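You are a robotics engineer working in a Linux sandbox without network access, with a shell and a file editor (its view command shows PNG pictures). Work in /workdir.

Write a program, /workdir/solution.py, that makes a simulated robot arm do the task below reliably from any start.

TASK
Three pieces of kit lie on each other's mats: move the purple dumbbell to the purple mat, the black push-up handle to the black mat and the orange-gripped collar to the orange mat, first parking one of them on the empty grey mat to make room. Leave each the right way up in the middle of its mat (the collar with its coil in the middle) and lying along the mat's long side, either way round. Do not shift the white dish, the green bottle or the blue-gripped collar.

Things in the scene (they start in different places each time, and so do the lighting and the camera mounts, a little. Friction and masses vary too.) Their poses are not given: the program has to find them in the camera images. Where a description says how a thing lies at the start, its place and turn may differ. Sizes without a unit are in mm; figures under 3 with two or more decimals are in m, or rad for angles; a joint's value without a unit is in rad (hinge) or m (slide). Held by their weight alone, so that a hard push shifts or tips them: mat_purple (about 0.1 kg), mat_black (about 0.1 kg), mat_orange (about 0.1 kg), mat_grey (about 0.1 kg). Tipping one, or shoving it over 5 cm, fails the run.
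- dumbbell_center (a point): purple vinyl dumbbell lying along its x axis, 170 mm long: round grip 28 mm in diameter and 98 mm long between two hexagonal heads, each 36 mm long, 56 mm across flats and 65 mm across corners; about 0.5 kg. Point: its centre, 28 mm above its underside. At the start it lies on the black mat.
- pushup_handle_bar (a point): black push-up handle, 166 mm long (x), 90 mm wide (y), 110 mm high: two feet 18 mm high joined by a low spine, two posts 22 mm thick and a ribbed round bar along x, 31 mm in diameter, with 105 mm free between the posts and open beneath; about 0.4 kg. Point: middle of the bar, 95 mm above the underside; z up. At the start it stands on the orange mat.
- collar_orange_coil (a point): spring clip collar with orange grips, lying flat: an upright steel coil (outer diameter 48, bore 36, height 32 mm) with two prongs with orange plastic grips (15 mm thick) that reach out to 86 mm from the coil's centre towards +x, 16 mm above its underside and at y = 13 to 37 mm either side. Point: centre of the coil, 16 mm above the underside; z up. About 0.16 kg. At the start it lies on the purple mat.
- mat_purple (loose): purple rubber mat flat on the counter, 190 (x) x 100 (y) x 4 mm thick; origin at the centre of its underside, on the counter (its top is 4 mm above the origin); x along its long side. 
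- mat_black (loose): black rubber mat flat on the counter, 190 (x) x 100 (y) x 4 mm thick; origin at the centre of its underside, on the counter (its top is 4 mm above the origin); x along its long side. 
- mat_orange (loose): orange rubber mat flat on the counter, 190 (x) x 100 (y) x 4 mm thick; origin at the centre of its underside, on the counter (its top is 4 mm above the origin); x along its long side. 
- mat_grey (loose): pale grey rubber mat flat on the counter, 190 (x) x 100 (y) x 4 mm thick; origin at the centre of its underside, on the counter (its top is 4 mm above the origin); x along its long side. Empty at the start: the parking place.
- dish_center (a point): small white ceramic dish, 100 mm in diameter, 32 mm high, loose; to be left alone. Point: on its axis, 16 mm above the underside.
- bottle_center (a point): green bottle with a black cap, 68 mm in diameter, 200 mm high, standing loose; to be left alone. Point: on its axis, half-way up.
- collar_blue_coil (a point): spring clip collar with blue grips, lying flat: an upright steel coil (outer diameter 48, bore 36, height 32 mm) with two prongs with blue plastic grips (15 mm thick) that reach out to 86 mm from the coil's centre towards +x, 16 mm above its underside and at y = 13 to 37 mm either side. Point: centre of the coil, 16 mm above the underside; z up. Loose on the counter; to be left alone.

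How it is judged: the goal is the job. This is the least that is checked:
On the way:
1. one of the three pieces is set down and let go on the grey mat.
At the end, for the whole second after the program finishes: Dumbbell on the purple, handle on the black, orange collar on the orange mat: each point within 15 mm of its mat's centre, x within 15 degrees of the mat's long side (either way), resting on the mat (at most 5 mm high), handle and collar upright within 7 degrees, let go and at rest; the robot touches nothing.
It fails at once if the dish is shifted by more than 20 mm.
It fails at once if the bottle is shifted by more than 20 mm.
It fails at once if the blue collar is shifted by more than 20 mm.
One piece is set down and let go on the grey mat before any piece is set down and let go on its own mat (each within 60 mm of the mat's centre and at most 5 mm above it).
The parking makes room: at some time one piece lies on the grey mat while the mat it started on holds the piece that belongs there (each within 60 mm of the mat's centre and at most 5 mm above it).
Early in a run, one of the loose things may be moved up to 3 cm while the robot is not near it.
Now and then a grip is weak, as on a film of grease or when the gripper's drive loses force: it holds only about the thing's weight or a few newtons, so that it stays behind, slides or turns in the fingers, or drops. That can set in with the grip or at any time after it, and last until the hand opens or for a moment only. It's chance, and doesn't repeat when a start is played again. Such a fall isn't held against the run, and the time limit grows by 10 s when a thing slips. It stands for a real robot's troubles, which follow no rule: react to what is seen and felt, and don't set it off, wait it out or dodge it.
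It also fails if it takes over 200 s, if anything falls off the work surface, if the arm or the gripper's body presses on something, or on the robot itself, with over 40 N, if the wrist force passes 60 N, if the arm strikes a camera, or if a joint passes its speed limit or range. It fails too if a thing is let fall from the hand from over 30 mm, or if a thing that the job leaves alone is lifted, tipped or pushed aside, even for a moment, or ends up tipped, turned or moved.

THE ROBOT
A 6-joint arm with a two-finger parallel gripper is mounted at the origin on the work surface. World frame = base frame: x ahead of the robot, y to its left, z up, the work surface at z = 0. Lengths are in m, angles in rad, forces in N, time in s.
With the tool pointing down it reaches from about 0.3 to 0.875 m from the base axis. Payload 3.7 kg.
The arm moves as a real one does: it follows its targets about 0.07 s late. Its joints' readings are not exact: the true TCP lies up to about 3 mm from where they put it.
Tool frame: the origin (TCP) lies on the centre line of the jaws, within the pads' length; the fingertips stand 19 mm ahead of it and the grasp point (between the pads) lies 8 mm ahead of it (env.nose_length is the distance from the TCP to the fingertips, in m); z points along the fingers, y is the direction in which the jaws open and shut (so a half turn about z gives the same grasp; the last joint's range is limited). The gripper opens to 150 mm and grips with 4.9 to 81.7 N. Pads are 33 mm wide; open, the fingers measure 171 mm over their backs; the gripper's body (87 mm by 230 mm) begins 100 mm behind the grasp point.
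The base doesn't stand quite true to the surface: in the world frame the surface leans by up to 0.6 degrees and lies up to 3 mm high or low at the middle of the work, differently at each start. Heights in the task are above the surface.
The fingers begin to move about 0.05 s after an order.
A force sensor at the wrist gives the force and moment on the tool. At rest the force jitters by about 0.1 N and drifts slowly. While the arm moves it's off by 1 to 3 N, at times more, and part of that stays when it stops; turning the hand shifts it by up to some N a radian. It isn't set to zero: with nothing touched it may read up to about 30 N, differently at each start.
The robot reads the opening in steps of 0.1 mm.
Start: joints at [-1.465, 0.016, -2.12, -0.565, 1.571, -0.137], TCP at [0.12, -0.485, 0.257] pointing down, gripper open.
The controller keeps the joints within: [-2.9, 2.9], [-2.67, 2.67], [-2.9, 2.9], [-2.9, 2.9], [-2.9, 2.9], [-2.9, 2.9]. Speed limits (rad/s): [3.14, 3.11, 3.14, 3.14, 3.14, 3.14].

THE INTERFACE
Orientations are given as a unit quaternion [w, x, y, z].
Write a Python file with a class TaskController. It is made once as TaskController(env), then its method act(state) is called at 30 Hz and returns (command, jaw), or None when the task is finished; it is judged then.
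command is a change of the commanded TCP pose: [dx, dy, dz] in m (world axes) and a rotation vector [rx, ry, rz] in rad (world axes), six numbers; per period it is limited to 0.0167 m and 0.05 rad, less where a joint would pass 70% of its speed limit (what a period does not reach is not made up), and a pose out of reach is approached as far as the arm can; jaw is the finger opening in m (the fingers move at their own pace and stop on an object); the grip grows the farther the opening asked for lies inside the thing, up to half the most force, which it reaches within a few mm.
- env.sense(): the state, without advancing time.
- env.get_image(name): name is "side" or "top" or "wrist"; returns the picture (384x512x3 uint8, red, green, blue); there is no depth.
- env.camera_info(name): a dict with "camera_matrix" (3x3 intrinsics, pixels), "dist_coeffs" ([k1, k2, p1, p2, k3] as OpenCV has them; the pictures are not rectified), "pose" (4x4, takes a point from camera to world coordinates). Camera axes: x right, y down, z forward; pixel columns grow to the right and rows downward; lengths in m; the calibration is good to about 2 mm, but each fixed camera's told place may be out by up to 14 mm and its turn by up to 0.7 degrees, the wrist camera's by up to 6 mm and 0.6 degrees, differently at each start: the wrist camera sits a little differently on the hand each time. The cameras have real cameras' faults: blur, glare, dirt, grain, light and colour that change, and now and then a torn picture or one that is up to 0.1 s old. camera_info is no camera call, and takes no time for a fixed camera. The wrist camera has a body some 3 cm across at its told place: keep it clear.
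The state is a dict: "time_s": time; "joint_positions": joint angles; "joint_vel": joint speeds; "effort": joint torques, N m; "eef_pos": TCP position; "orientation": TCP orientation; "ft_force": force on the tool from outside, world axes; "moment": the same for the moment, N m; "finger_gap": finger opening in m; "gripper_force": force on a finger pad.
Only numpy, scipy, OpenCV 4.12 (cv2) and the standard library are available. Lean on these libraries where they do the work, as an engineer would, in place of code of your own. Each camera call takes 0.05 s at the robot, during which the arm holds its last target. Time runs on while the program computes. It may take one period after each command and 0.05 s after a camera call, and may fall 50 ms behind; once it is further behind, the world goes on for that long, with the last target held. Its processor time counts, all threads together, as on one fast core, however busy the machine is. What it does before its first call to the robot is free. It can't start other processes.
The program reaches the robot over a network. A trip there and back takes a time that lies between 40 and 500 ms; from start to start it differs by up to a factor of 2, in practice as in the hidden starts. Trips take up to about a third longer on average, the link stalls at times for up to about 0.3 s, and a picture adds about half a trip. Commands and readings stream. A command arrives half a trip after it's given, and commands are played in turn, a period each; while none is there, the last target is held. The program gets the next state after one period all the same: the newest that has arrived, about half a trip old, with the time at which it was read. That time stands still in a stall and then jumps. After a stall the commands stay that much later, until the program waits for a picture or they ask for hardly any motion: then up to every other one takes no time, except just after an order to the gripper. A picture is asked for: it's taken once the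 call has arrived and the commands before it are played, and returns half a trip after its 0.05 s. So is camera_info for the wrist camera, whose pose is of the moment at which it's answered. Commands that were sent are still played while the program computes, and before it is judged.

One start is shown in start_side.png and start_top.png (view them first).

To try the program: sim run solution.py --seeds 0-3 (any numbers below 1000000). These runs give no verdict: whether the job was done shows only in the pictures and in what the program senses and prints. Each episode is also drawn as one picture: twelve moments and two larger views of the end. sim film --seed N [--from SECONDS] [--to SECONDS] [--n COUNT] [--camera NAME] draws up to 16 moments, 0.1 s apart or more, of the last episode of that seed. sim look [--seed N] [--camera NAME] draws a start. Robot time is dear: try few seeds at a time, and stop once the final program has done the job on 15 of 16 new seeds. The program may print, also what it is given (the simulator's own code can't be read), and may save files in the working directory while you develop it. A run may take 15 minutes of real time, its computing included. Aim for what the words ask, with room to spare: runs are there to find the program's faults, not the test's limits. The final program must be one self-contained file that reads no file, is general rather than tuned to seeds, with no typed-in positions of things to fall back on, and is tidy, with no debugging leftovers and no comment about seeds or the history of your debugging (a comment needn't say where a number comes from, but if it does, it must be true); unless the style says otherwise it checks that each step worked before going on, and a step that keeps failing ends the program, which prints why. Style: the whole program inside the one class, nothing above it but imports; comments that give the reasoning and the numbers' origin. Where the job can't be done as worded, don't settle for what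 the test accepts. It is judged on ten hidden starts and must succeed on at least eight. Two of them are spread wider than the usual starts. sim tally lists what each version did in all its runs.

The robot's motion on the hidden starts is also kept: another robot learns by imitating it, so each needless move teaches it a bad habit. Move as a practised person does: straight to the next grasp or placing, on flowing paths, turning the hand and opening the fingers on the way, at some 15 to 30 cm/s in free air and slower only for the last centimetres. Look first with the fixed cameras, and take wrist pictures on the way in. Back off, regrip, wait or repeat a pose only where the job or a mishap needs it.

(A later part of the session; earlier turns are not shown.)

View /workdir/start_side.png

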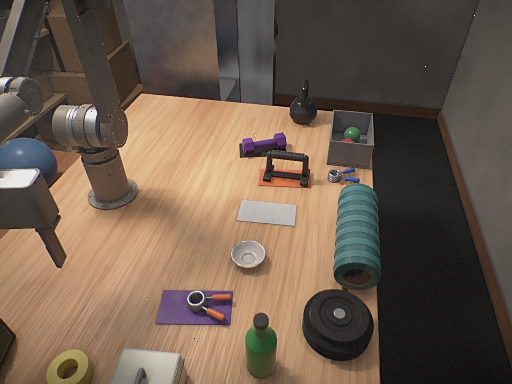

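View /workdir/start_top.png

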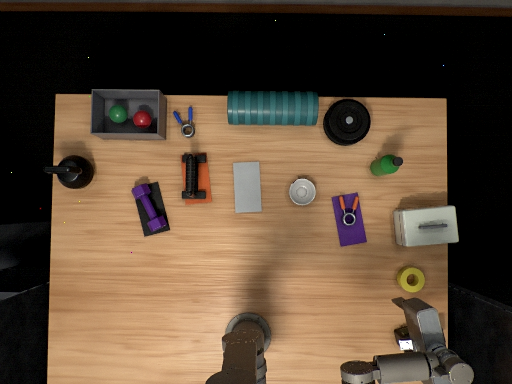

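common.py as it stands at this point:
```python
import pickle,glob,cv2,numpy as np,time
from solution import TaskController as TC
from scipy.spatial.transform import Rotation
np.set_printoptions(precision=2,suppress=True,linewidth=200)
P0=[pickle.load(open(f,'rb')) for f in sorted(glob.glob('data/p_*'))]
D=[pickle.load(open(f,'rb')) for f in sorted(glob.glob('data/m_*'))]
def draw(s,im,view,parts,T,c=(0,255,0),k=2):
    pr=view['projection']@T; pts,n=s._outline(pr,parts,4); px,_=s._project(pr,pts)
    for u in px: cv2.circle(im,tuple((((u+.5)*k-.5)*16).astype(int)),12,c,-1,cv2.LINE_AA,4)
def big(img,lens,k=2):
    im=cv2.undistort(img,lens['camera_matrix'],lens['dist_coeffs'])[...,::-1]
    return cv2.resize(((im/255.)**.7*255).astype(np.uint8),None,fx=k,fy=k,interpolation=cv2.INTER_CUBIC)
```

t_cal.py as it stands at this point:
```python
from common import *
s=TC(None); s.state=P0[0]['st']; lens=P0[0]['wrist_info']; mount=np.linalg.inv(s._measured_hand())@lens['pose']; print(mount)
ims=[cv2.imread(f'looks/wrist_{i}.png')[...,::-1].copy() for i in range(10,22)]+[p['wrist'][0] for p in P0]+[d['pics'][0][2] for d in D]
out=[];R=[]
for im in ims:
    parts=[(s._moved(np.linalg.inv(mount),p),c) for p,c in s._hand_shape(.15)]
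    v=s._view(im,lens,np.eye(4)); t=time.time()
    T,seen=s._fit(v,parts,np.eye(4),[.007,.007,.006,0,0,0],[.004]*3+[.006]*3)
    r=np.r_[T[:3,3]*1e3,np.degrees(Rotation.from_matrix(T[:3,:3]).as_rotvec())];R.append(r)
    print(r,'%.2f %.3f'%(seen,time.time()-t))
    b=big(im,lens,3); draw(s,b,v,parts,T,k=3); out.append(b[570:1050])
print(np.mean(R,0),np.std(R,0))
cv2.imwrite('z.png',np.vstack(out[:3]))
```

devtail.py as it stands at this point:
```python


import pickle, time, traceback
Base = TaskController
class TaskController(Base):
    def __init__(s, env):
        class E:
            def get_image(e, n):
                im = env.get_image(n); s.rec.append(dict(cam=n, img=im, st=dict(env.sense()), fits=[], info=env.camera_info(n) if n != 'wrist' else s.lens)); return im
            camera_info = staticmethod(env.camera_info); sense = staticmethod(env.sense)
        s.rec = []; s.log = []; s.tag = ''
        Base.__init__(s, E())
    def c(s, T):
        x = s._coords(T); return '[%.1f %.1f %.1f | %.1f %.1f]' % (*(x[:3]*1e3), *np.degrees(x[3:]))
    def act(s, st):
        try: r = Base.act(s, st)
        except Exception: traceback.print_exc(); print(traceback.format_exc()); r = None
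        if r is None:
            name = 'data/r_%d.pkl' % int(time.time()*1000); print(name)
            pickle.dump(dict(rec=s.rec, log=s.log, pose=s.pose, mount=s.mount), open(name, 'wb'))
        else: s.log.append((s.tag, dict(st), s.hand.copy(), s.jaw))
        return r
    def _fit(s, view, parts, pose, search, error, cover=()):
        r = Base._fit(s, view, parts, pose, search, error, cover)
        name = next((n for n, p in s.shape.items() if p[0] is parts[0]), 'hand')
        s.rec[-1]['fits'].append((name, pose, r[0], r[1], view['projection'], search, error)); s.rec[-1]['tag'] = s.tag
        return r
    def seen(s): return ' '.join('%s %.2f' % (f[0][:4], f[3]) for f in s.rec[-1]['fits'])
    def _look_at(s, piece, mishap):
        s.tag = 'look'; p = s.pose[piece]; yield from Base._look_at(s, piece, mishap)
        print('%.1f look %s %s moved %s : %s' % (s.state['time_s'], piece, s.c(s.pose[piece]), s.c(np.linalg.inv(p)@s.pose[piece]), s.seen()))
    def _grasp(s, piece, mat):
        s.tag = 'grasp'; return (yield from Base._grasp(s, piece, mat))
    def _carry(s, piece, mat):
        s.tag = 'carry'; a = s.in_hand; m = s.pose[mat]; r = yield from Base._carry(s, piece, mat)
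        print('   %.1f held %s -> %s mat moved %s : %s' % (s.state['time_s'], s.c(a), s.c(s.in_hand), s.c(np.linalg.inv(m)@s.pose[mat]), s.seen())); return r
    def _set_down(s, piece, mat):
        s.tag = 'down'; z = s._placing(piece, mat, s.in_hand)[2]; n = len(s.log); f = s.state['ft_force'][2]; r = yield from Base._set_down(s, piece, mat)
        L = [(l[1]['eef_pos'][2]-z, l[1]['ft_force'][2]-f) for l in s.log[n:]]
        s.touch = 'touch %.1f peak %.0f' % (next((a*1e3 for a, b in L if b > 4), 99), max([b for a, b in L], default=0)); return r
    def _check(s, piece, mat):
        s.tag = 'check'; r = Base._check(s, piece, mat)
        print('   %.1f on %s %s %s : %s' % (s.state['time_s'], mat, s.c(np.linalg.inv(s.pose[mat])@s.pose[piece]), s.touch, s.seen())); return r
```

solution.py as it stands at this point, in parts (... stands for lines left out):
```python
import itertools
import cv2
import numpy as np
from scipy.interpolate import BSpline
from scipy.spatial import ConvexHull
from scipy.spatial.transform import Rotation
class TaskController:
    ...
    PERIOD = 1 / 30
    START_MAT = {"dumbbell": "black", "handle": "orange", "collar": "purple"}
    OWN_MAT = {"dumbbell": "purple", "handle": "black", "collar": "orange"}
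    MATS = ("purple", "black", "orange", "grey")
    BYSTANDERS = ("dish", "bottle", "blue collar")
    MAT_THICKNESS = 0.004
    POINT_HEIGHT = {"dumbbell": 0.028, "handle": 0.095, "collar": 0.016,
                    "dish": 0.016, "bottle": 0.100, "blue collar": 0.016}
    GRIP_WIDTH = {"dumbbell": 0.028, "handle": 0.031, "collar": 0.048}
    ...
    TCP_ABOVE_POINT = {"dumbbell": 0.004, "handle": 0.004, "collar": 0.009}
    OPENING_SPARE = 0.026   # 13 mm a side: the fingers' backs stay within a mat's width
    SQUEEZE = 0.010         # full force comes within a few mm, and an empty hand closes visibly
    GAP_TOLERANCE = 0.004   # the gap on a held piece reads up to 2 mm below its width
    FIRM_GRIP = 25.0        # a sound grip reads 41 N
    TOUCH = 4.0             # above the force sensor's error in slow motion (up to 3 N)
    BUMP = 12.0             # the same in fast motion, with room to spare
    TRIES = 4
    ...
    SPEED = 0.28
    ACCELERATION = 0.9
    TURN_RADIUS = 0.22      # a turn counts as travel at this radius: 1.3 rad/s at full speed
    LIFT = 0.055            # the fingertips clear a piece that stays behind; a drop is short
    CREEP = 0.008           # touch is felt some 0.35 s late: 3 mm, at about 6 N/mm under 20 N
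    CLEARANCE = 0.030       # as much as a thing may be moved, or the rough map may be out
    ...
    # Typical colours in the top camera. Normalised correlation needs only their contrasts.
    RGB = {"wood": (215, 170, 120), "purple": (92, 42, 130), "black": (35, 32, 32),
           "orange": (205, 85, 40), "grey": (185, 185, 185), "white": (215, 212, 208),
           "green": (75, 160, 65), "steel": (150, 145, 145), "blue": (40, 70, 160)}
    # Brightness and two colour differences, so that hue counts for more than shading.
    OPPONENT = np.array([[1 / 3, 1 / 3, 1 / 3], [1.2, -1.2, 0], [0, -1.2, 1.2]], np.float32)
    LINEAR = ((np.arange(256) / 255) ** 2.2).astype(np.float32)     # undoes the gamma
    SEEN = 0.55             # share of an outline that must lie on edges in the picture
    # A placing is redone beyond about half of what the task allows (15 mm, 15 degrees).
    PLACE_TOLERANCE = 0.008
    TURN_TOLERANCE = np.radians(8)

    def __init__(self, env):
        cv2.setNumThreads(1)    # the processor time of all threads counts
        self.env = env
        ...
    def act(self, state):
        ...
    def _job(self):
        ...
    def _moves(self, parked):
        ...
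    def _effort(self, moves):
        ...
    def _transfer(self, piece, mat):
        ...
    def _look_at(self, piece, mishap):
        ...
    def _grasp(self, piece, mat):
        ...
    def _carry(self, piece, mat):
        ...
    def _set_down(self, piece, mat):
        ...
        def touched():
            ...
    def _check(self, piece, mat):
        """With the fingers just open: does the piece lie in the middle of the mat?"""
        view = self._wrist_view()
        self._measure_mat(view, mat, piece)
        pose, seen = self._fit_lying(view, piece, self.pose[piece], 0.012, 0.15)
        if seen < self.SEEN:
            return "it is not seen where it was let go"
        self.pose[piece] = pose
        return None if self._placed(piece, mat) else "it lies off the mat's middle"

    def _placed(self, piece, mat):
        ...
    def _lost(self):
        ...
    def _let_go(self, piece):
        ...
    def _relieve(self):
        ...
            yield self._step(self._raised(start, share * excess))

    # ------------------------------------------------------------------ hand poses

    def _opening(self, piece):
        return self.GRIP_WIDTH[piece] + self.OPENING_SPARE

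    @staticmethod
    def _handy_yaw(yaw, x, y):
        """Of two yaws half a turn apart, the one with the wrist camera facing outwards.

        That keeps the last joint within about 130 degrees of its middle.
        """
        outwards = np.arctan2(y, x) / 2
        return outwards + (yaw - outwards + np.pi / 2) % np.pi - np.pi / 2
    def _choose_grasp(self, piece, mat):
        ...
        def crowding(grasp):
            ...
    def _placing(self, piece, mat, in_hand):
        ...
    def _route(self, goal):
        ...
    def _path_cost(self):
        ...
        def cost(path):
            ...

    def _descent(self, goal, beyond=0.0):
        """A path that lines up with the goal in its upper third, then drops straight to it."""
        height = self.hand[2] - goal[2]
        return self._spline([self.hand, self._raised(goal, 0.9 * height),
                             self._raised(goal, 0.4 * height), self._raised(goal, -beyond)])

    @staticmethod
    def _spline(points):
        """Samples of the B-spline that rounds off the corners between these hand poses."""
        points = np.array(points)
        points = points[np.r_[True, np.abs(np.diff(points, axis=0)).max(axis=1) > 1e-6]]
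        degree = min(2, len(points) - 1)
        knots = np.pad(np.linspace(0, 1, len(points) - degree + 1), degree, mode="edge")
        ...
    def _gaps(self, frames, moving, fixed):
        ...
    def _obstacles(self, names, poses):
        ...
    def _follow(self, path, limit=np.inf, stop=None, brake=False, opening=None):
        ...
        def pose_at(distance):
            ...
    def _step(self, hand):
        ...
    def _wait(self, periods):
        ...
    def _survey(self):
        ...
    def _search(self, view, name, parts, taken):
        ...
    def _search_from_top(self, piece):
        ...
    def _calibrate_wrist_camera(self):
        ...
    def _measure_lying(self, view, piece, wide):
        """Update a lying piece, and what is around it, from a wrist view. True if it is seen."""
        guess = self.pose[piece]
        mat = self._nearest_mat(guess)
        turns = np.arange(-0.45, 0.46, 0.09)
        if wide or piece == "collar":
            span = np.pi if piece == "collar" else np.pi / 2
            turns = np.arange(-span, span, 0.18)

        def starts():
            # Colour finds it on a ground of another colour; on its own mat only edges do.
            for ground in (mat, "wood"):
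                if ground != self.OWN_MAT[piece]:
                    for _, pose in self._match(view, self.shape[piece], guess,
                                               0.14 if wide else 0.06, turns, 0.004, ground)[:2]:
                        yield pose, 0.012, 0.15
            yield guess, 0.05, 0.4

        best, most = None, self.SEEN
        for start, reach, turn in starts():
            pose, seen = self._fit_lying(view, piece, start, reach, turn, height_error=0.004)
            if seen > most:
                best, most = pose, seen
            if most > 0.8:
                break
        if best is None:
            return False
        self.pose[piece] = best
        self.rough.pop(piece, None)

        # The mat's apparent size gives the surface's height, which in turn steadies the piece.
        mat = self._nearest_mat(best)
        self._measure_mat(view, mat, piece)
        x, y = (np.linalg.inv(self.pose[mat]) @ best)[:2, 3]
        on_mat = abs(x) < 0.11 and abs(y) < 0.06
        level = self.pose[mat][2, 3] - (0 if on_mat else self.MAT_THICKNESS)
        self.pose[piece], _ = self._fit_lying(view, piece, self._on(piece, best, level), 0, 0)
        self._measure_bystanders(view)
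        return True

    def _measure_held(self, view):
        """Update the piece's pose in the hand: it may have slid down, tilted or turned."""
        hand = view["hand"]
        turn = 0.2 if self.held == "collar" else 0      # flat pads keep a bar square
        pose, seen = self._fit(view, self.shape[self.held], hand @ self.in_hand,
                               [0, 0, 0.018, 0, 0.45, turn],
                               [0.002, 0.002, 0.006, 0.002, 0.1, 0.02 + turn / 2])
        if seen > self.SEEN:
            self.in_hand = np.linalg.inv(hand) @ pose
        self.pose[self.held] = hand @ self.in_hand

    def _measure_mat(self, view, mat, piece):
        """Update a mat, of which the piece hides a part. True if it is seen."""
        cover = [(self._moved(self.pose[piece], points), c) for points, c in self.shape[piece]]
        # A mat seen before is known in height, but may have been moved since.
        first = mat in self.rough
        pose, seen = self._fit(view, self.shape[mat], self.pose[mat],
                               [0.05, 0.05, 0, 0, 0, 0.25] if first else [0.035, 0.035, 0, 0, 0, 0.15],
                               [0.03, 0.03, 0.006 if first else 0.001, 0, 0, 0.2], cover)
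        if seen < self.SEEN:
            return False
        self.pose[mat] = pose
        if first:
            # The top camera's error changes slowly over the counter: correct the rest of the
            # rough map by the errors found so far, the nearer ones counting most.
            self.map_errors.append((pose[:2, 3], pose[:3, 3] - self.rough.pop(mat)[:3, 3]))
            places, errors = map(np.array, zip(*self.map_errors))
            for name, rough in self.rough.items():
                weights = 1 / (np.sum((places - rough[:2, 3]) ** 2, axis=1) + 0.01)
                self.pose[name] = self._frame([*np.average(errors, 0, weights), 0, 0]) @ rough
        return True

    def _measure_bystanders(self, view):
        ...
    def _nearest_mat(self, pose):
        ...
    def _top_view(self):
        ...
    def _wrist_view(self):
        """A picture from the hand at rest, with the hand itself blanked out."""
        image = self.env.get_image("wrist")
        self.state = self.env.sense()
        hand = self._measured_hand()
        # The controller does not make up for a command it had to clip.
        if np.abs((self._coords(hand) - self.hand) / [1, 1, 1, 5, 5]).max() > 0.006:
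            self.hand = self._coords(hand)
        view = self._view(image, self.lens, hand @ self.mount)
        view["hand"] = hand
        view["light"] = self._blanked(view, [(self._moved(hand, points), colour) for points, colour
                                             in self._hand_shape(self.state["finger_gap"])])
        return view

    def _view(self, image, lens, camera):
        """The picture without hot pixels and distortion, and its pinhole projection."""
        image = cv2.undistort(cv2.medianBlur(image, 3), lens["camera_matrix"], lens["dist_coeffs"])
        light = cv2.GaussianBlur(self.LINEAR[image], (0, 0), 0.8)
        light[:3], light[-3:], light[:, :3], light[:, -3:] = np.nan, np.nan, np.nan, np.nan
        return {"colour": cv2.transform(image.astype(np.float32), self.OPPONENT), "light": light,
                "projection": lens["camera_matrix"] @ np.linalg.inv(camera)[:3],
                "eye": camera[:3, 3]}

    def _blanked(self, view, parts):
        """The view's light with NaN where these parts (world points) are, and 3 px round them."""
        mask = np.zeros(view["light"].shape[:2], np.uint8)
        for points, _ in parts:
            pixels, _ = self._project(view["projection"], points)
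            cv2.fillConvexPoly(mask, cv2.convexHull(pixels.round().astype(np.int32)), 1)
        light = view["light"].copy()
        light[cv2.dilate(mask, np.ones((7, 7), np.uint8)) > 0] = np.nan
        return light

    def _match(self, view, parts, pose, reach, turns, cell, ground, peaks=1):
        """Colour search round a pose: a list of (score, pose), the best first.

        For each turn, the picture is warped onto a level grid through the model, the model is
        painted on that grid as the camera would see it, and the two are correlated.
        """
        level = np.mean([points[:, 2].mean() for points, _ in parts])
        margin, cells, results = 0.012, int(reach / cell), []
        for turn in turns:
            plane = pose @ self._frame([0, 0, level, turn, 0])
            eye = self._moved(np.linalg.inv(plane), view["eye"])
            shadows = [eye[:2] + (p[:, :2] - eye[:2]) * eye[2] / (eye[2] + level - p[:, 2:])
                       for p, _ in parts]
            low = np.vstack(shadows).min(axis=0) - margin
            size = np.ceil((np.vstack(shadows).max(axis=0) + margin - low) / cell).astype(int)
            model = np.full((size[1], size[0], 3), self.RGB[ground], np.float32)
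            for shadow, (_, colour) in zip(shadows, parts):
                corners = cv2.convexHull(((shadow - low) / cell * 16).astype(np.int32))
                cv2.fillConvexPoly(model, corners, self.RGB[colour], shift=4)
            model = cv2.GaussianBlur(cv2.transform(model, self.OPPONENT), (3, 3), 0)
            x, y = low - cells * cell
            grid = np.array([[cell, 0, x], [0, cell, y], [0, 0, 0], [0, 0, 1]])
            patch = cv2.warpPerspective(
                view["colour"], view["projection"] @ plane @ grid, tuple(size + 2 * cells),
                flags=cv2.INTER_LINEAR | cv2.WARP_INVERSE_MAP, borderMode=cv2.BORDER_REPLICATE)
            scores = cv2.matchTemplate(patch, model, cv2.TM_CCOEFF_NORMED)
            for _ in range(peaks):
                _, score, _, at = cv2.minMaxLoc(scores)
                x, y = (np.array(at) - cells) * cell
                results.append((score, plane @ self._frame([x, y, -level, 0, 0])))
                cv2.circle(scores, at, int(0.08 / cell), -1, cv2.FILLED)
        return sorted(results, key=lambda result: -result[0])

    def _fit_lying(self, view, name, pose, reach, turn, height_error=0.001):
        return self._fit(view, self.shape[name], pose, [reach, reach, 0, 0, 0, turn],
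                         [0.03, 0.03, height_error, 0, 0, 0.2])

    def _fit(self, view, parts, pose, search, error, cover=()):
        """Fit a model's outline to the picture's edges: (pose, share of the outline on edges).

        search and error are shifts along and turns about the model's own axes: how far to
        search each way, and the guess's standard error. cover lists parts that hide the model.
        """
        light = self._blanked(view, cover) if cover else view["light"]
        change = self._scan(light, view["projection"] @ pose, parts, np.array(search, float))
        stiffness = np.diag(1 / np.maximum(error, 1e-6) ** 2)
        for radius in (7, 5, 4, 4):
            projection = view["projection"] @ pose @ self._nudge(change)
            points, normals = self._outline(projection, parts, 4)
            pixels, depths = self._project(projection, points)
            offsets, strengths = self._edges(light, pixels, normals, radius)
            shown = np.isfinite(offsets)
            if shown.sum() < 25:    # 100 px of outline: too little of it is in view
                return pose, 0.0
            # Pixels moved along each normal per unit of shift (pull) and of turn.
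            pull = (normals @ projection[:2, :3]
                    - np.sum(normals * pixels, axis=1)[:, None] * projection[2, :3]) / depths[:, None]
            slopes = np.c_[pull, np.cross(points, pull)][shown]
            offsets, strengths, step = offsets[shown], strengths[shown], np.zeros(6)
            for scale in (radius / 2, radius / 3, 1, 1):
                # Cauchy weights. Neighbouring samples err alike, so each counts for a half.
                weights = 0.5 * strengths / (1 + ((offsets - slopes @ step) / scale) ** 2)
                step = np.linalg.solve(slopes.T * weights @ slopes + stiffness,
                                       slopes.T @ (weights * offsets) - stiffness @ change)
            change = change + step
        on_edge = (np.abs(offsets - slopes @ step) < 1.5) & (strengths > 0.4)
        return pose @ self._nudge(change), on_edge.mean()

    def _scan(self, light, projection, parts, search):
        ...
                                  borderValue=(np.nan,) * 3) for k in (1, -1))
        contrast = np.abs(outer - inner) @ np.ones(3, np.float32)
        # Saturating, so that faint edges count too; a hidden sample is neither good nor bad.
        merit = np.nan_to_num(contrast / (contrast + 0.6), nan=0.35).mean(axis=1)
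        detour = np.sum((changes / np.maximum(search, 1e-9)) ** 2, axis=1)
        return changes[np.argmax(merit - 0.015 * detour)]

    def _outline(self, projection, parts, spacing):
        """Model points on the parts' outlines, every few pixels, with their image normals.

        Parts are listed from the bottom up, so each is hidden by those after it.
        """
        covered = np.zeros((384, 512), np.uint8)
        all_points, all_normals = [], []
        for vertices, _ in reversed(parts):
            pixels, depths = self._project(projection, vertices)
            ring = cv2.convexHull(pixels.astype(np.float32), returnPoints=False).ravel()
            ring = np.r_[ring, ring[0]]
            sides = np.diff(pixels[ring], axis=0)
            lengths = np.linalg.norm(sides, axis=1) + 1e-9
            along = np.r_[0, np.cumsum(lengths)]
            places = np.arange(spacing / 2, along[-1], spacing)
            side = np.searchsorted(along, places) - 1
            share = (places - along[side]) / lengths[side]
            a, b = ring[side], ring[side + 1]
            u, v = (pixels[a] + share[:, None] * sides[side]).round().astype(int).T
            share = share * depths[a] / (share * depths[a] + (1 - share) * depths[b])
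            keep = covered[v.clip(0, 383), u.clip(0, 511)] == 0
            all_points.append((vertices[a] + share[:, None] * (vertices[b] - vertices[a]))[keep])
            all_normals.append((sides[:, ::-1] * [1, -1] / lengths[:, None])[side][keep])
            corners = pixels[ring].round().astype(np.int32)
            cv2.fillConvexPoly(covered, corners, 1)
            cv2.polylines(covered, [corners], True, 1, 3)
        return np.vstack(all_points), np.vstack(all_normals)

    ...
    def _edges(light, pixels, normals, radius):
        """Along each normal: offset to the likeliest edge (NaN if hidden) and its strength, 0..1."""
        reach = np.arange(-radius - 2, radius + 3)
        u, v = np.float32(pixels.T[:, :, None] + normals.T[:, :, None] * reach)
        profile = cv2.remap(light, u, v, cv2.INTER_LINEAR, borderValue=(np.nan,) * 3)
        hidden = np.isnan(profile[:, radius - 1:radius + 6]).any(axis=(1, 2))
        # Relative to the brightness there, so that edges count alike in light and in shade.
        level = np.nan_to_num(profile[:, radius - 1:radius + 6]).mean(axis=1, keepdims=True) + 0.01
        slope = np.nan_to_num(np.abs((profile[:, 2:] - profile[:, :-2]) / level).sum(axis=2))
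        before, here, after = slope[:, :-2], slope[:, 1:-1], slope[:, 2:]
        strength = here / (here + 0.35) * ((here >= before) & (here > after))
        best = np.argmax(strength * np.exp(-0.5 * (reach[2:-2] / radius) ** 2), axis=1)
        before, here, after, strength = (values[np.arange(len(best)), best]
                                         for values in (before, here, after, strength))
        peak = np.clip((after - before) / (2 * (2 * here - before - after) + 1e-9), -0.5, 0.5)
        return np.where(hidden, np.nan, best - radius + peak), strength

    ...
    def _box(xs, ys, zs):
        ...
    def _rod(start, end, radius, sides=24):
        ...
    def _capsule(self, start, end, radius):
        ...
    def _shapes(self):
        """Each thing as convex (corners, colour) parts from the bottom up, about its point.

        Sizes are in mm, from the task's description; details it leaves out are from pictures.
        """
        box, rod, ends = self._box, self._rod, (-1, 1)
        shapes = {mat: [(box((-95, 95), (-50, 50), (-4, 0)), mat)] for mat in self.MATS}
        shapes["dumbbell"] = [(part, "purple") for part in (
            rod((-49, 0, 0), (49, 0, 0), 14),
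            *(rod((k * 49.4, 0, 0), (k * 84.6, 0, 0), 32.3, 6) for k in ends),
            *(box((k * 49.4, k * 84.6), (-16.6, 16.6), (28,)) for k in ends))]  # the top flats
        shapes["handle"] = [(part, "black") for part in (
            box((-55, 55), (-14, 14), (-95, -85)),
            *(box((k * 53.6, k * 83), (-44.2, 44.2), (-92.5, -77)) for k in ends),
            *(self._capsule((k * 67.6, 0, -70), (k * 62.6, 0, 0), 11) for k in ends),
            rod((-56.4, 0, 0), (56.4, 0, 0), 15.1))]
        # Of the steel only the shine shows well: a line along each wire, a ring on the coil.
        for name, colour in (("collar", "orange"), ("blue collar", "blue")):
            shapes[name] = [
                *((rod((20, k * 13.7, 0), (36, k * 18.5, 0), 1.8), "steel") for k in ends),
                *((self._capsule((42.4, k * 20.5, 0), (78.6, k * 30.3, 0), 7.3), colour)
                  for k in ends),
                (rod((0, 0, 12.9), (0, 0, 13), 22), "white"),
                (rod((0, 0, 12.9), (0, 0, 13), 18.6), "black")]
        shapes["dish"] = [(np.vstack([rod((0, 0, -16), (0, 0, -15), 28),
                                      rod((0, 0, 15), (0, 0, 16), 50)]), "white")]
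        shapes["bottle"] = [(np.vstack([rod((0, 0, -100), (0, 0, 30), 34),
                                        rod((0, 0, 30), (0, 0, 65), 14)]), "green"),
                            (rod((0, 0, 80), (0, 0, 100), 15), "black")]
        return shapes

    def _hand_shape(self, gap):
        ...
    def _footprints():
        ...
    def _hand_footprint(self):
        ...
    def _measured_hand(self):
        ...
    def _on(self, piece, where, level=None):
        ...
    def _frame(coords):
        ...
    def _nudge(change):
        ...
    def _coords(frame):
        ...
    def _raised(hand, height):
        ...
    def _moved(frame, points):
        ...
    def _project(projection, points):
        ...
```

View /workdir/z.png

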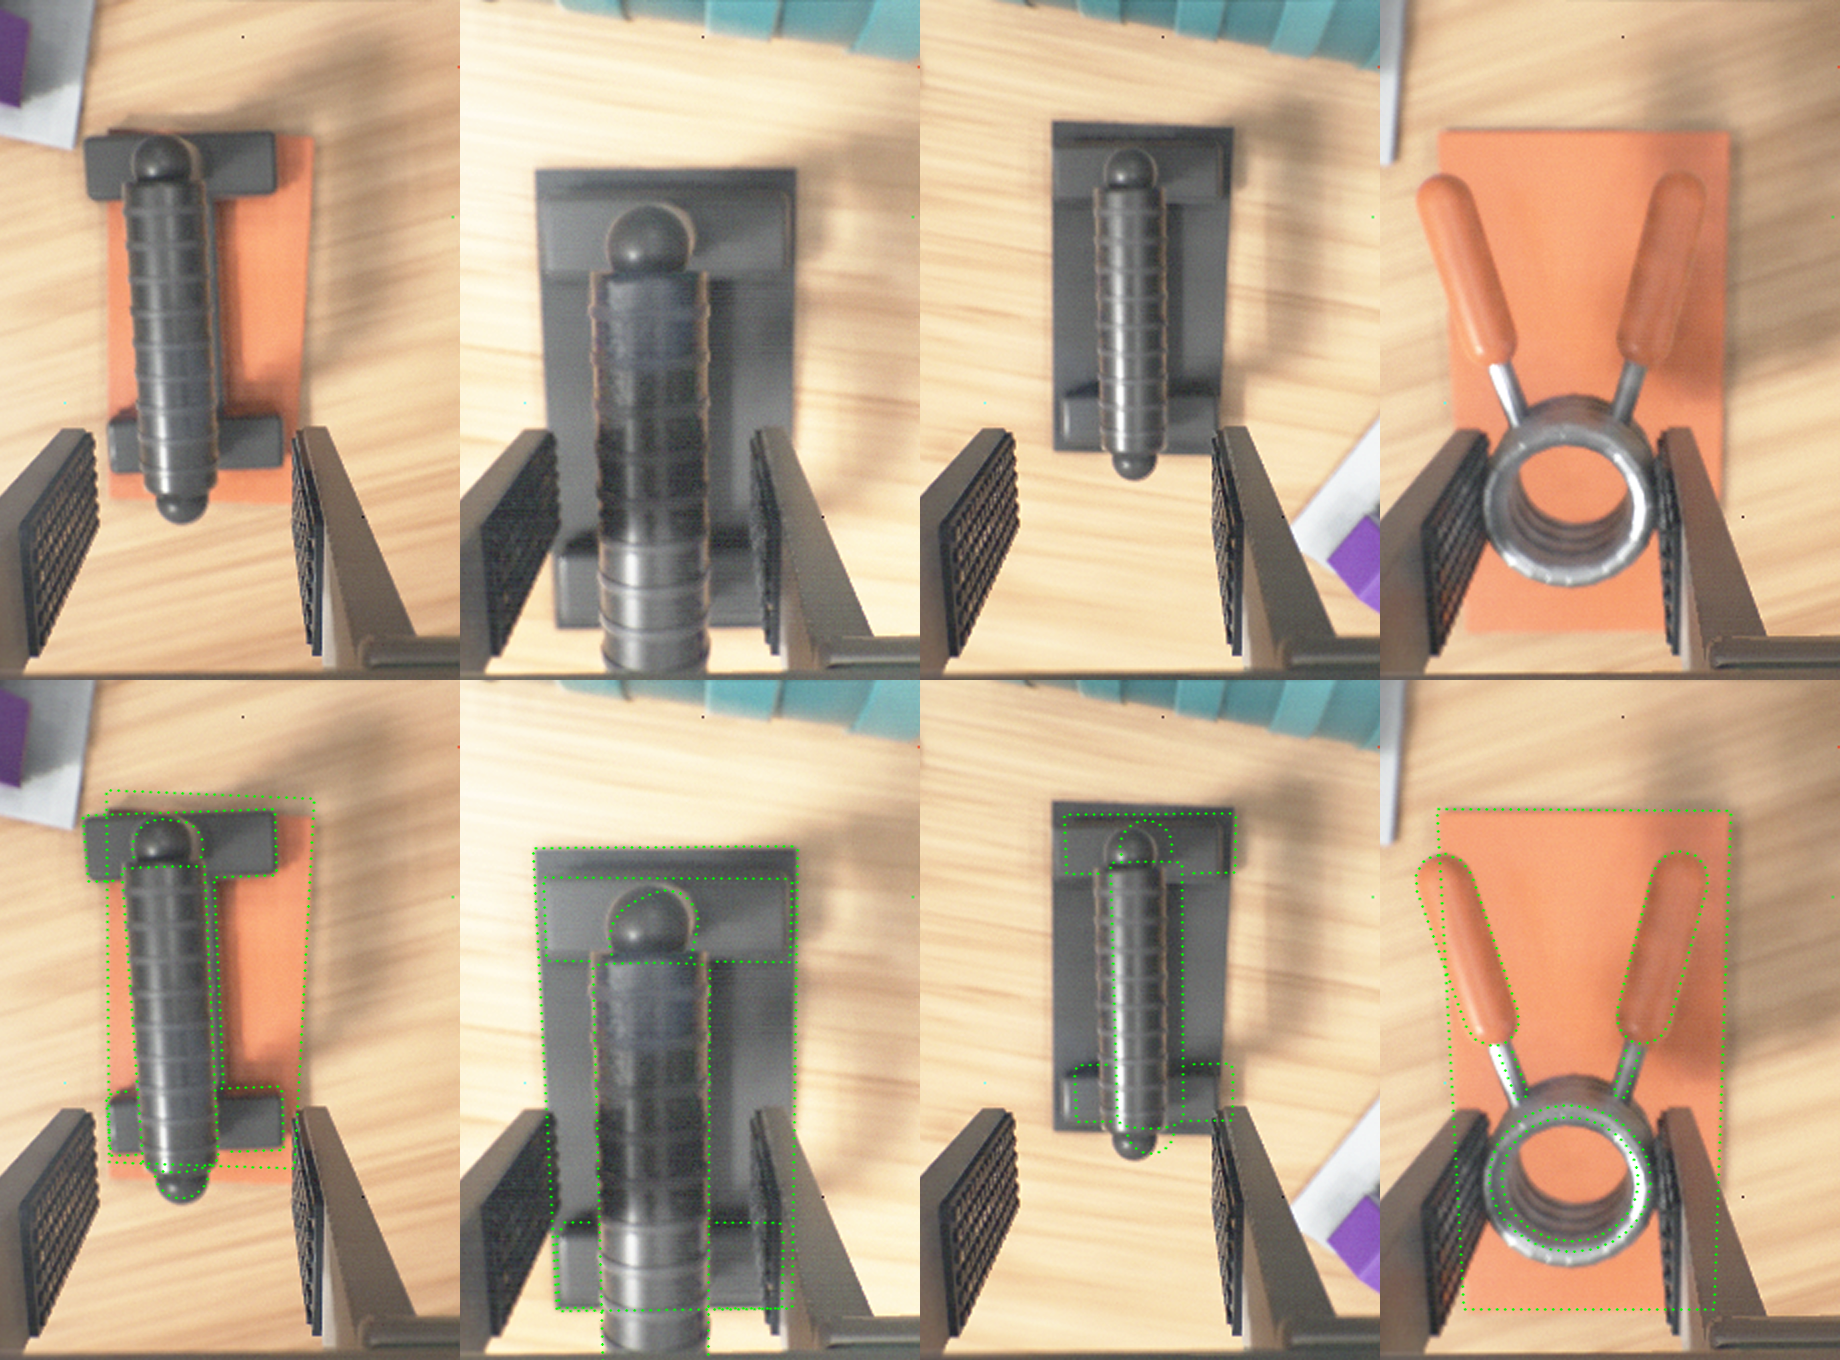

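```bash
cd /workdir; cat > t_rib.py <<'E'
from common import *
from scipy.signal import find_peaks
d=pickle.load(open('data/r_1799225033031.pkl','rb')); s=TC(None); out=[]
for i in (4,6,7,11):
    r=d['rec'][i+2]; f=[f for f in r['fits'] if f[0]=='handle'][-1]
    im=cv2.undistort(r['img'],r['info']['camera_matrix'],r['info']['dist_coeffs']).astype(np.float32).mean(2)
    x=np.arange(-80,80,.25); prof=0
    for y in(-8,-4,0,4,8):
        px,_=s._project(f[4]@f[2],np.c_[x,x*0+y,x*0+np.sqrt(15.8**2-y*y)]/1000); prof=prof+cv2.remap(im,*np.float32(px.T[:,None]),cv2.INTER_LINEAR)[0]/5
    p,pr=find_peaks(prof,prominence=4,width=1); print(x[p],pr['widths']/4,pr['prominences'])
E
python3 t_rib.py
```

```text
[-71.75 -49.   -36.5  -33.25 -21.   -12.5    0.     3.    11.75  24.    36.25  48.    63.25] [ 4.67  7.7  63.18  4.43  1.77  1.88  1.94  2.33  2.01  2.3   2.23  2.3   5.65] [15.46 12.84 49.2   8.47  6.2   8.6  11.08  4.06 14.15 12.83  8.48 12.14 21.08]
[-33.5  -21.75 -16.25   1.75  14.5   23.25  30.25  44.25  57.    65.    76.25] [ 3.39 35.45  9.77  1.91  1.89  0.91  1.03  1.07 16.75  2.34  4.7 ] [24.41 80.5  16.7   4.17  6.53  4.91  5.13  4.64 40.63 13.56 26.39]
[-56.   -44.25 -39.   -31.75 -20.    -8.     4.25  16.    27.75  39.75  54.25] [93.35  2.37  4.33  1.42  4.03  2.36  2.42  3.    2.54  2.86  6.34] [51.48  5.79  4.31  5.87 11.   10.84 14.06  7.61  8.96 11.33 44.39]
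[-38.   -26.   -14.    -9.25  -2.    18.25  22.25  25.    35.    37.25  42.25  54.    64.25  75.  ] [ 2.    3.67 39.8   3.19  9.98  1.01  1.73  0.59  1.71  1.98  1.59 12.07  4.83  5.32] [20.99 27.65 82.78  4.47 15.18  5.12  5.65  4.35  5.04  5.31  4.16 29.74  7.56  7.5 ]
```

```bash
cd /workdir; python3 - <<'E'
s=open('solution.py').read()
def between(a,b,new):
    global s
    i=s.index(a); j=s.index(b,i); s=s[:i]+new+s[j:]
def rep(a,b):
    global s
    assert s.count(a)==1,(a,s.count(a)); s=s.replace(a,b)
between("    def _fit_lying(","    def _outline(",'''    def _fit_lying(self, view, piece, pose, reach, turn, height_error=0.001):
        return self._fit(view, self.shape[piece], pose, [reach, reach, 0, 0, 0, turn],
                         [0.03, 0.03, height_error, 0, 0, 0.2])

    def _fit(self, view, parts, pose, search, error, tint=None):
        """Fit a model's outline to the picture's edges: (pose, share of the outline on edges).

        search and error are shifts along and turns about the model's own axes: how far to
        search each way, and the guess's standard error. tint: see _contrast.
        """
        starts = [np.zeros(6)]
        if np.any(search):
            starts = self._scan(view, parts, pose, np.array(search, float), tint)
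        fits = [self._refine(view, parts, pose, start, error, tint) for start in starts]
        return max(fits, key=lambda fit: fit[1])

    def _scan(self, view, parts, pose, search, tint):
        """Three changes of pose, out of a grid, that lay the outline across the most contrast."""
        projection = view["projection"] @ pose
        points, normals = self._outline(projection, parts, 9)
        # Each step moves the outline by up to about 5 px, within the 6 px span of the test.
        # A wide search widens both, so that the grid stays near 4000 poses.
        shift = 0.012 * np.median(self._project(projection, points)[1])
        counts = search / ([shift] * 3 + [0.05] * 3)
        coarse = max(1, (np.prod(2 * counts + 1) / 4000) ** (1 / 3))
        counts = np.ceil(counts / coarse).astype(int)
        cells = np.stack(np.meshgrid(*(np.arange(-n, n + 1) for n in counts)), -1).reshape(-1, 6)
        changes = cells * search / np.maximum(counts, 1)

        seen = np.float32(projection @ self._nudge(changes)) @ np.float32(
            np.c_[points, np.ones(len(points))].T)
        u, v = seen[:, 0] / seen[:, 2], seen[:, 1] / seen[:, 2]
        du, dv = np.float32(3 * coarse * normals.T)
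        levels = np.log(view["light"] + 0.01)
        outer, inner = (cv2.remap(levels, u + k * du, v + k * dv, cv2.INTER_NEAREST,
                                  borderValue=(np.nan,) * 3) for k in (1, -1))
        contrast = self._contrast(inner - outer, tint)
        # Saturating, so that faint edges count too; a hidden sample is neither good nor bad.
        merit = np.nan_to_num(contrast / (contrast + 0.6), nan=0.3).mean(axis=1)
        starts = []
        for _ in range(3):
            best = np.argmax(merit)
            starts.append(changes[best])
            merit[np.abs(cells - cells[best]).max(axis=1) <= 1] = 0
        return starts

    def _refine(self, view, parts, pose, change, error, tint):
        """Robust Gauss-Newton steps that pull the outline onto the nearest edges."""
        stiffness = np.diag(1 / np.maximum(error, 1e-6) ** 2)
        for radius in (6, 4, 4):
            projection = view["projection"] @ pose @ self._nudge(change)
            points, normals = self._outline(projection, parts, 4)
            pixels, depths = self._project(projection, points)
            offsets, strengths = self._edges(view["light"], pixels, normals, radius, tint)
            shown = np.isfinite(offsets)
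            if shown.sum() < 25:    # 100 px of outline: too little of it is in view
                return pose, 0.0
            # Pixels moved along each normal per unit of shift (pull) and of turn.
            pull = normals @ projection[:2, :3]
            pull = (pull - np.outer((normals * pixels).sum(1), projection[2, :3])) / depths[:, None]
            slopes = np.c_[pull, np.cross(points, pull)][shown]
            offsets, strengths, step = offsets[shown], strengths[shown], np.zeros(6)
            for scale in (radius / 2, radius / 3, 1, 1):
                # Cauchy weights. Neighbouring samples err alike, so each counts for a half.
                weights = 0.5 * strengths / (1 + ((offsets - slopes @ step) / scale) ** 2)
                step = np.linalg.solve(slopes.T * weights @ slopes + stiffness,
                                       slopes.T @ (weights * offsets) - stiffness @ change)
            change = change + step
        on_edge = (np.abs(offsets - slopes @ step) < 1.5) & (strengths > 0.4)
        return pose @ self._nudge(change), on_edge.mean()

    @staticmethod
    def _contrast(inwards, tint):
        """Strength of relative changes of R, G, B: of any kind, or only those towards a tint."""
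        if tint is None:
            return np.abs(inwards) @ np.ones(3, np.float32)
        return np.maximum(inwards @ np.float32(tint), 0)

''')
rep('''    @staticmethod
    def _edges(light, pixels, normals, radius):''','''    def _edges(self, light, pixels, normals, radius, tint):''')
rep("np.nan_to_num(np.abs((profile[:, 2:] - profile[:, :-2]) / level).sum(axis=2))","np.nan_to_num(self._contrast((profile[:, :-2] - profile[:, 2:]) / level, tint))")
rep("with their image normals.","with outward normals.")
rep('''    SEEN = 0.55             # share of an outline that must lie on edges in the picture
''','''    # How each mat differs from wood, as weights on R, G, B. Those that sum to zero are blind
    # to shadows and grain.
    TINT = {"purple": (0, -1.5, 1.5), "orange": (3, -3, 0), "grey": (-3, 0, 3),
            "black": (-2, -1, 1)}
    SEEN = 0.5              # share of an outline that must lie on edges in the picture
''')
between("    def _blanked(","    def _match(",'''    def _without(self, view, parts, pose, rim_only=False):
        """The view with a model (or only its rim) blanked out, and 3 px round it."""
        mask = np.zeros(view["light"].shape[:2], np.uint8)
        for points, _ in parts:
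            pixels, _ = self._project(view["projection"] @ pose, points)
            corners = cv2.convexHull(pixels.round().astype(np.int32))
            cv2.drawContours(mask, [corners], 0, 1, 1 if rim_only else cv2.FILLED)
        light = view["light"].copy()
        light[cv2.dilate(mask, np.ones((7, 7), np.uint8)) > 0] = np.nan
        return dict(view, light=light)

    def _for_piece(self, view, piece):
        """A piece is faint on the mat of its own colour, whose sharp rim would draw the fit."""
        mat = self.OWN_MAT[piece]
        return view if mat in self.rough else self._without(view, self.shape[mat],
                                                            self.pose[mat], rim_only=True)

''')
between('''        view = self._view(image, self.lens, hand @ self.mount)''',"    def _view(",'''        view = dict(self._view(image, self.lens, hand @ self.mount), hand=hand)
        return self._without(view, self._hand_shape(self.state["finger_gap"]), hand)

''')
rep('''        cover = [(self._moved(self.pose[piece], points), c) for points, c in self.shape[piece]]
''','''        view = self._without(view, self.shape[piece], self.pose[piece])
''')
rep("0, 0, 0.2], cover)","0, 0, 0.2], self.TINT[mat])")
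rep('''        guess = self.pose[piece]
        mat = self._nearest_mat(guess)
''','''        guess, clean = self.pose[piece], self._for_piece(view, piece)
        mat = self._nearest_mat(guess)
''')
rep("self._fit_lying(view, piece, start, reach","self._fit_lying(clean, piece, start, reach")
rep("self._fit_lying(view, piece, self._on(piece, best, level), 0, 0)","self._fit_lying(clean, piece, self._on(piece, best, level), 0, 0)")
rep("            if most > 0.8:","            if most > 0.7:")
between("        hand = view[\"hand\"]\n        turn = 0.2","    def _measure_mat",'''        hand, parts = view["hand"], self.shape[self.held]
        view = self._for_piece(view, self.held)
        turn = 0.2 if self.held == "collar" else 0      # flat pads keep a bar square
        # A slide hardly shows from above, so the fit may invent a small one: believe in it
        # only if it explains the picture clearly better.
        pose, seen = self._fit(view, parts, hand @ self.in_hand, 0,
                               [0.002, 0.002, 0.0004, 0, 0.002, 0.02 + turn / 2])
        slipped, more = self._fit(view, parts, hand @ self.in_hand, [0, 0, 0.018, 0, 0.45, turn],
                                  [0.002, 0.002, 0.006, 0, 0.1, 0.02 + turn / 2])
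        if more > seen + self.CLEARLY:
            pose, seen = slipped, more
        if seen > self.SEEN:
            self.in_hand = np.linalg.inv(hand) @ pose
        self.pose[self.held] = hand @ self.in_hand

''')
rep('''    # A placing is redone''','''    CLEARLY = 0.08          # by this much another pose must beat the expected one
    # A placing is redone''')
rep('''        pose, seen = self._fit_lying(view, piece, self.pose[piece], 0.012, 0.15)
        if seen < self.SEEN:''','''        view = self._for_piece(view, piece)
        pose, seen = self._fit_lying(view, piece, self.pose[piece], 0, 0)
        shifted, more = self._fit_lying(view, piece, self.pose[piece], 0.02, 0.2)
        if more > seen + self.CLEARLY:
            pose, seen = shifted, more
        if seen < self.SEEN:''')
rep('''            *(self._capsule((k * 67.6, 0, -70), (k * 62.6, 0, 0), 11) for k in ends),
            rod((-56.4, 0, 0), (56.4, 0, 0), 15.1))]''','''            *(self._capsule((k * 67.6, 0, -70), (k * 63.3, 0, 0), 11.3) for k in ends),
            rod((-56.4, 0, 0), (56.4, 0, 0), 15.1),
            *(box((x - 1.1, x + 1.1), (-10, 10), (15,)) for x in range(-48, 49, 12)))]  # ribs''')
open('solution.py','w').write(s)
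s=open('devtail.py').read()
s=s.replace("error, cover=())","error, tint=None)").replace("error, cover)","error, tint)")
s=s.replace("fits=[], ","fits=[], snap=copy.deepcopy({k: getattr(s, k) for k in ('pose','rough','map_errors','held','in_hand','mount','lens','hand')}), args=s.args, ").replace("import pickle","import copy, pickle").replace("s.tag = ''","s.tag = ''; s.args = None")
s=s.replace("s.tag = 'look';","s.tag = 'look'; s.args = (piece, mishap);").replace("s.tag = 'grasp';","s.tag = 'grasp'; s.args = (piece, mat);")
open('devtail.py','w').write(s)
E
cat > t_n.py <<'E'
from common import *
d=pickle.load(open('data/r_1799225033031.pkl','rb')); s=TC(None); s.mount=d['mount']
def c(T): x=s._coords(T); return np.r_[x[:3]*1e3,np.degrees(x[3:])]
class Env:
    def get_image(e,n): return e.r['img']
    def sense(e): return e.r['st']
s.env=Env(); s.pose=dict(d['pose'])
for i,r in enumerate(d['rec'][2:]):
    s.env.r=r; s.lens=r['info']; s.hand=np.zeros(5); v=s._wrist_view()
    last={f[0]:f for f in r['fits']}; piece=[n for n in last if n in s.OWN_MAT][0]; mats=[n for n in last if n in s.MATS]
    s.pose[piece]=last[piece][2]; o=''
    for m in mats:
        s.pose[m]=last[m][2]; s.rough={m:s.pose[m]}; t=time.time(); s._measure_mat(v,m,piece); t=time.time()-t
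        T,se=s._fit(s._without(v,s.shape[piece],s.pose[piece]),s.shape[m],s.pose[m],0,[.03,.03,.006,0,0,.2],s.TINT[m]); o+=f'{m} {c(T)} {se:.2f} (was {last[m][3]:.2f}) {t:.3f} '
    if r['tag']!='carry':
        t=time.time(); T,se=s._fit_lying(s._for_piece(v,piece),piece,s.pose[piece],.05,.4); o+=f'{piece} {c(T)} {se:.2f} (was {last[piece][3]:.2f}) {time.time()-t:.3f}'
    print(i,r['tag'],o)
E
python3 t_n.py; python3 t_cal.py | tail -4
```

```text
0 look black [645.57 -30.39   4.63   7.88   0.  ] 1.00 (was 0.94) 0.034 dumbbell [648.58 -27.4   34.26   4.16  -0.  ] 0.82 (was 0.82) 0.043
1 look black [645.25 -30.09   6.38   7.84  -0.  ] 0.92 (was 0.78) 0.021 dumbbell [648.24 -27.33  34.08   3.75  -0.  ] 0.86 (was 0.87) 0.026
2 carry grey [ 575.65 -226.15    3.8   -26.32    0.  ] 1.00 (was 1.00) 0.021 
3 check grey [ 575.33 -225.85    3.41  -26.31    0.  ] 1.00 (was 1.00) 0.028 dumbbell [ 577.81 -227.23   31.41  -26.16    0.  ] 0.79 (was 0.79) 0.047
4 look orange [ 368.1  -266.9     2.96  -17.12    0.  ] 1.00 (was 0.84) 0.016 handle [ 379.48 -262.39   96.34  -12.68   -0.  ] 0.63 (was 0.75) 0.061
5 carry black [645.51 -29.03   3.7    7.96  -0.  ] 1.00 (was 0.97) 0.019 
6 check black [645.29 -30.04   3.61   8.07   0.  ] 1.00 (was 0.99) 0.019 handle [645.66 -30.65  98.44   7.44   0.  ] 0.50 (was 0.54) 0.052
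7 look black [645.01 -30.3    4.33   7.76  -0.  ] 1.00 (was 1.00) 0.018 handle [657.35 -36.34 100.4    8.12   0.  ] 0.50 (was 0.62) 0.038
8 look handle [646.99 -37.52 103.84   3.8    0.  ] 0.47 (was 0.54) 0.038
9 look black [645.66 -30.19   5.7    7.87  -0.  ] 1.00 (was 0.97) 0.013 handle [660.45 -35.29 100.66   9.9    0.  ] 0.51 (was 0.56) 0.038
10 carry black [647.1  -30.65   5.57   6.74  -0.  ] 0.84 (was 0.96) 0.022 
11 check black [645.5  -29.9    3.86   7.86   0.  ] 0.97 (was 0.93) 0.019 handle [637.5  -32.39  97.52   7.36  -0.  ] 0.46 (was 0.62) 0.069
12 look purple [578.23 190.09   5.76 -16.71   0.  ] 1.00 (was 0.98) 0.019 collar [580.53 188.08  22.54 -10.77  -0.  ] 0.93 (was 0.95) 0.023
13 carry orange [ 368.93 -266.74    4.21  -17.14    0.  ] 1.00 (was 0.76) 0.021 
14 check orange [ 368.78 -266.99    3.36  -17.18    0.  ] 0.95 (was 0.75) 0.023 collar [ 371.18 -267.32   21.2   -18.17    0.  ] 0.80 (was 0.80) 0.031
15 look grey [ 575.17 -226.05    2.28  -26.34    0.  ] 1.00 (was 1.00) 0.021 dumbbell [ 577.25 -227.14   31.81  -26.44    0.  ] 0.78 (was 0.79) 0.026
16 carry purple [578.52 190.25   6.33 -16.71   0.  ] 0.99 (was 0.93) 0.020 
17 check purple [578.18 190.49   5.89 -16.7    0.  ] 1.00 (was 1.00) 0.021 dumbbell [580.53 190.59  34.85 -16.06  -0.  ] 0.71 (was 0.69) 0.038
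[ 1.56  2.5  -2.28 -0.19 -0.29 -0.36] 0.92 0.050
[ 3.09 -3.66 -2.38 -0.12  0.32  0.39] 0.90 0.050
[-5.25 -1.68 -4.56 -0.5  -0.27 -0.01] 0.93 0.052
[-1.15  0.32 -2.67 -0.13 -0.04  0.05] [2.57 2.32 2.28 0.2  0.19 0.22]
```

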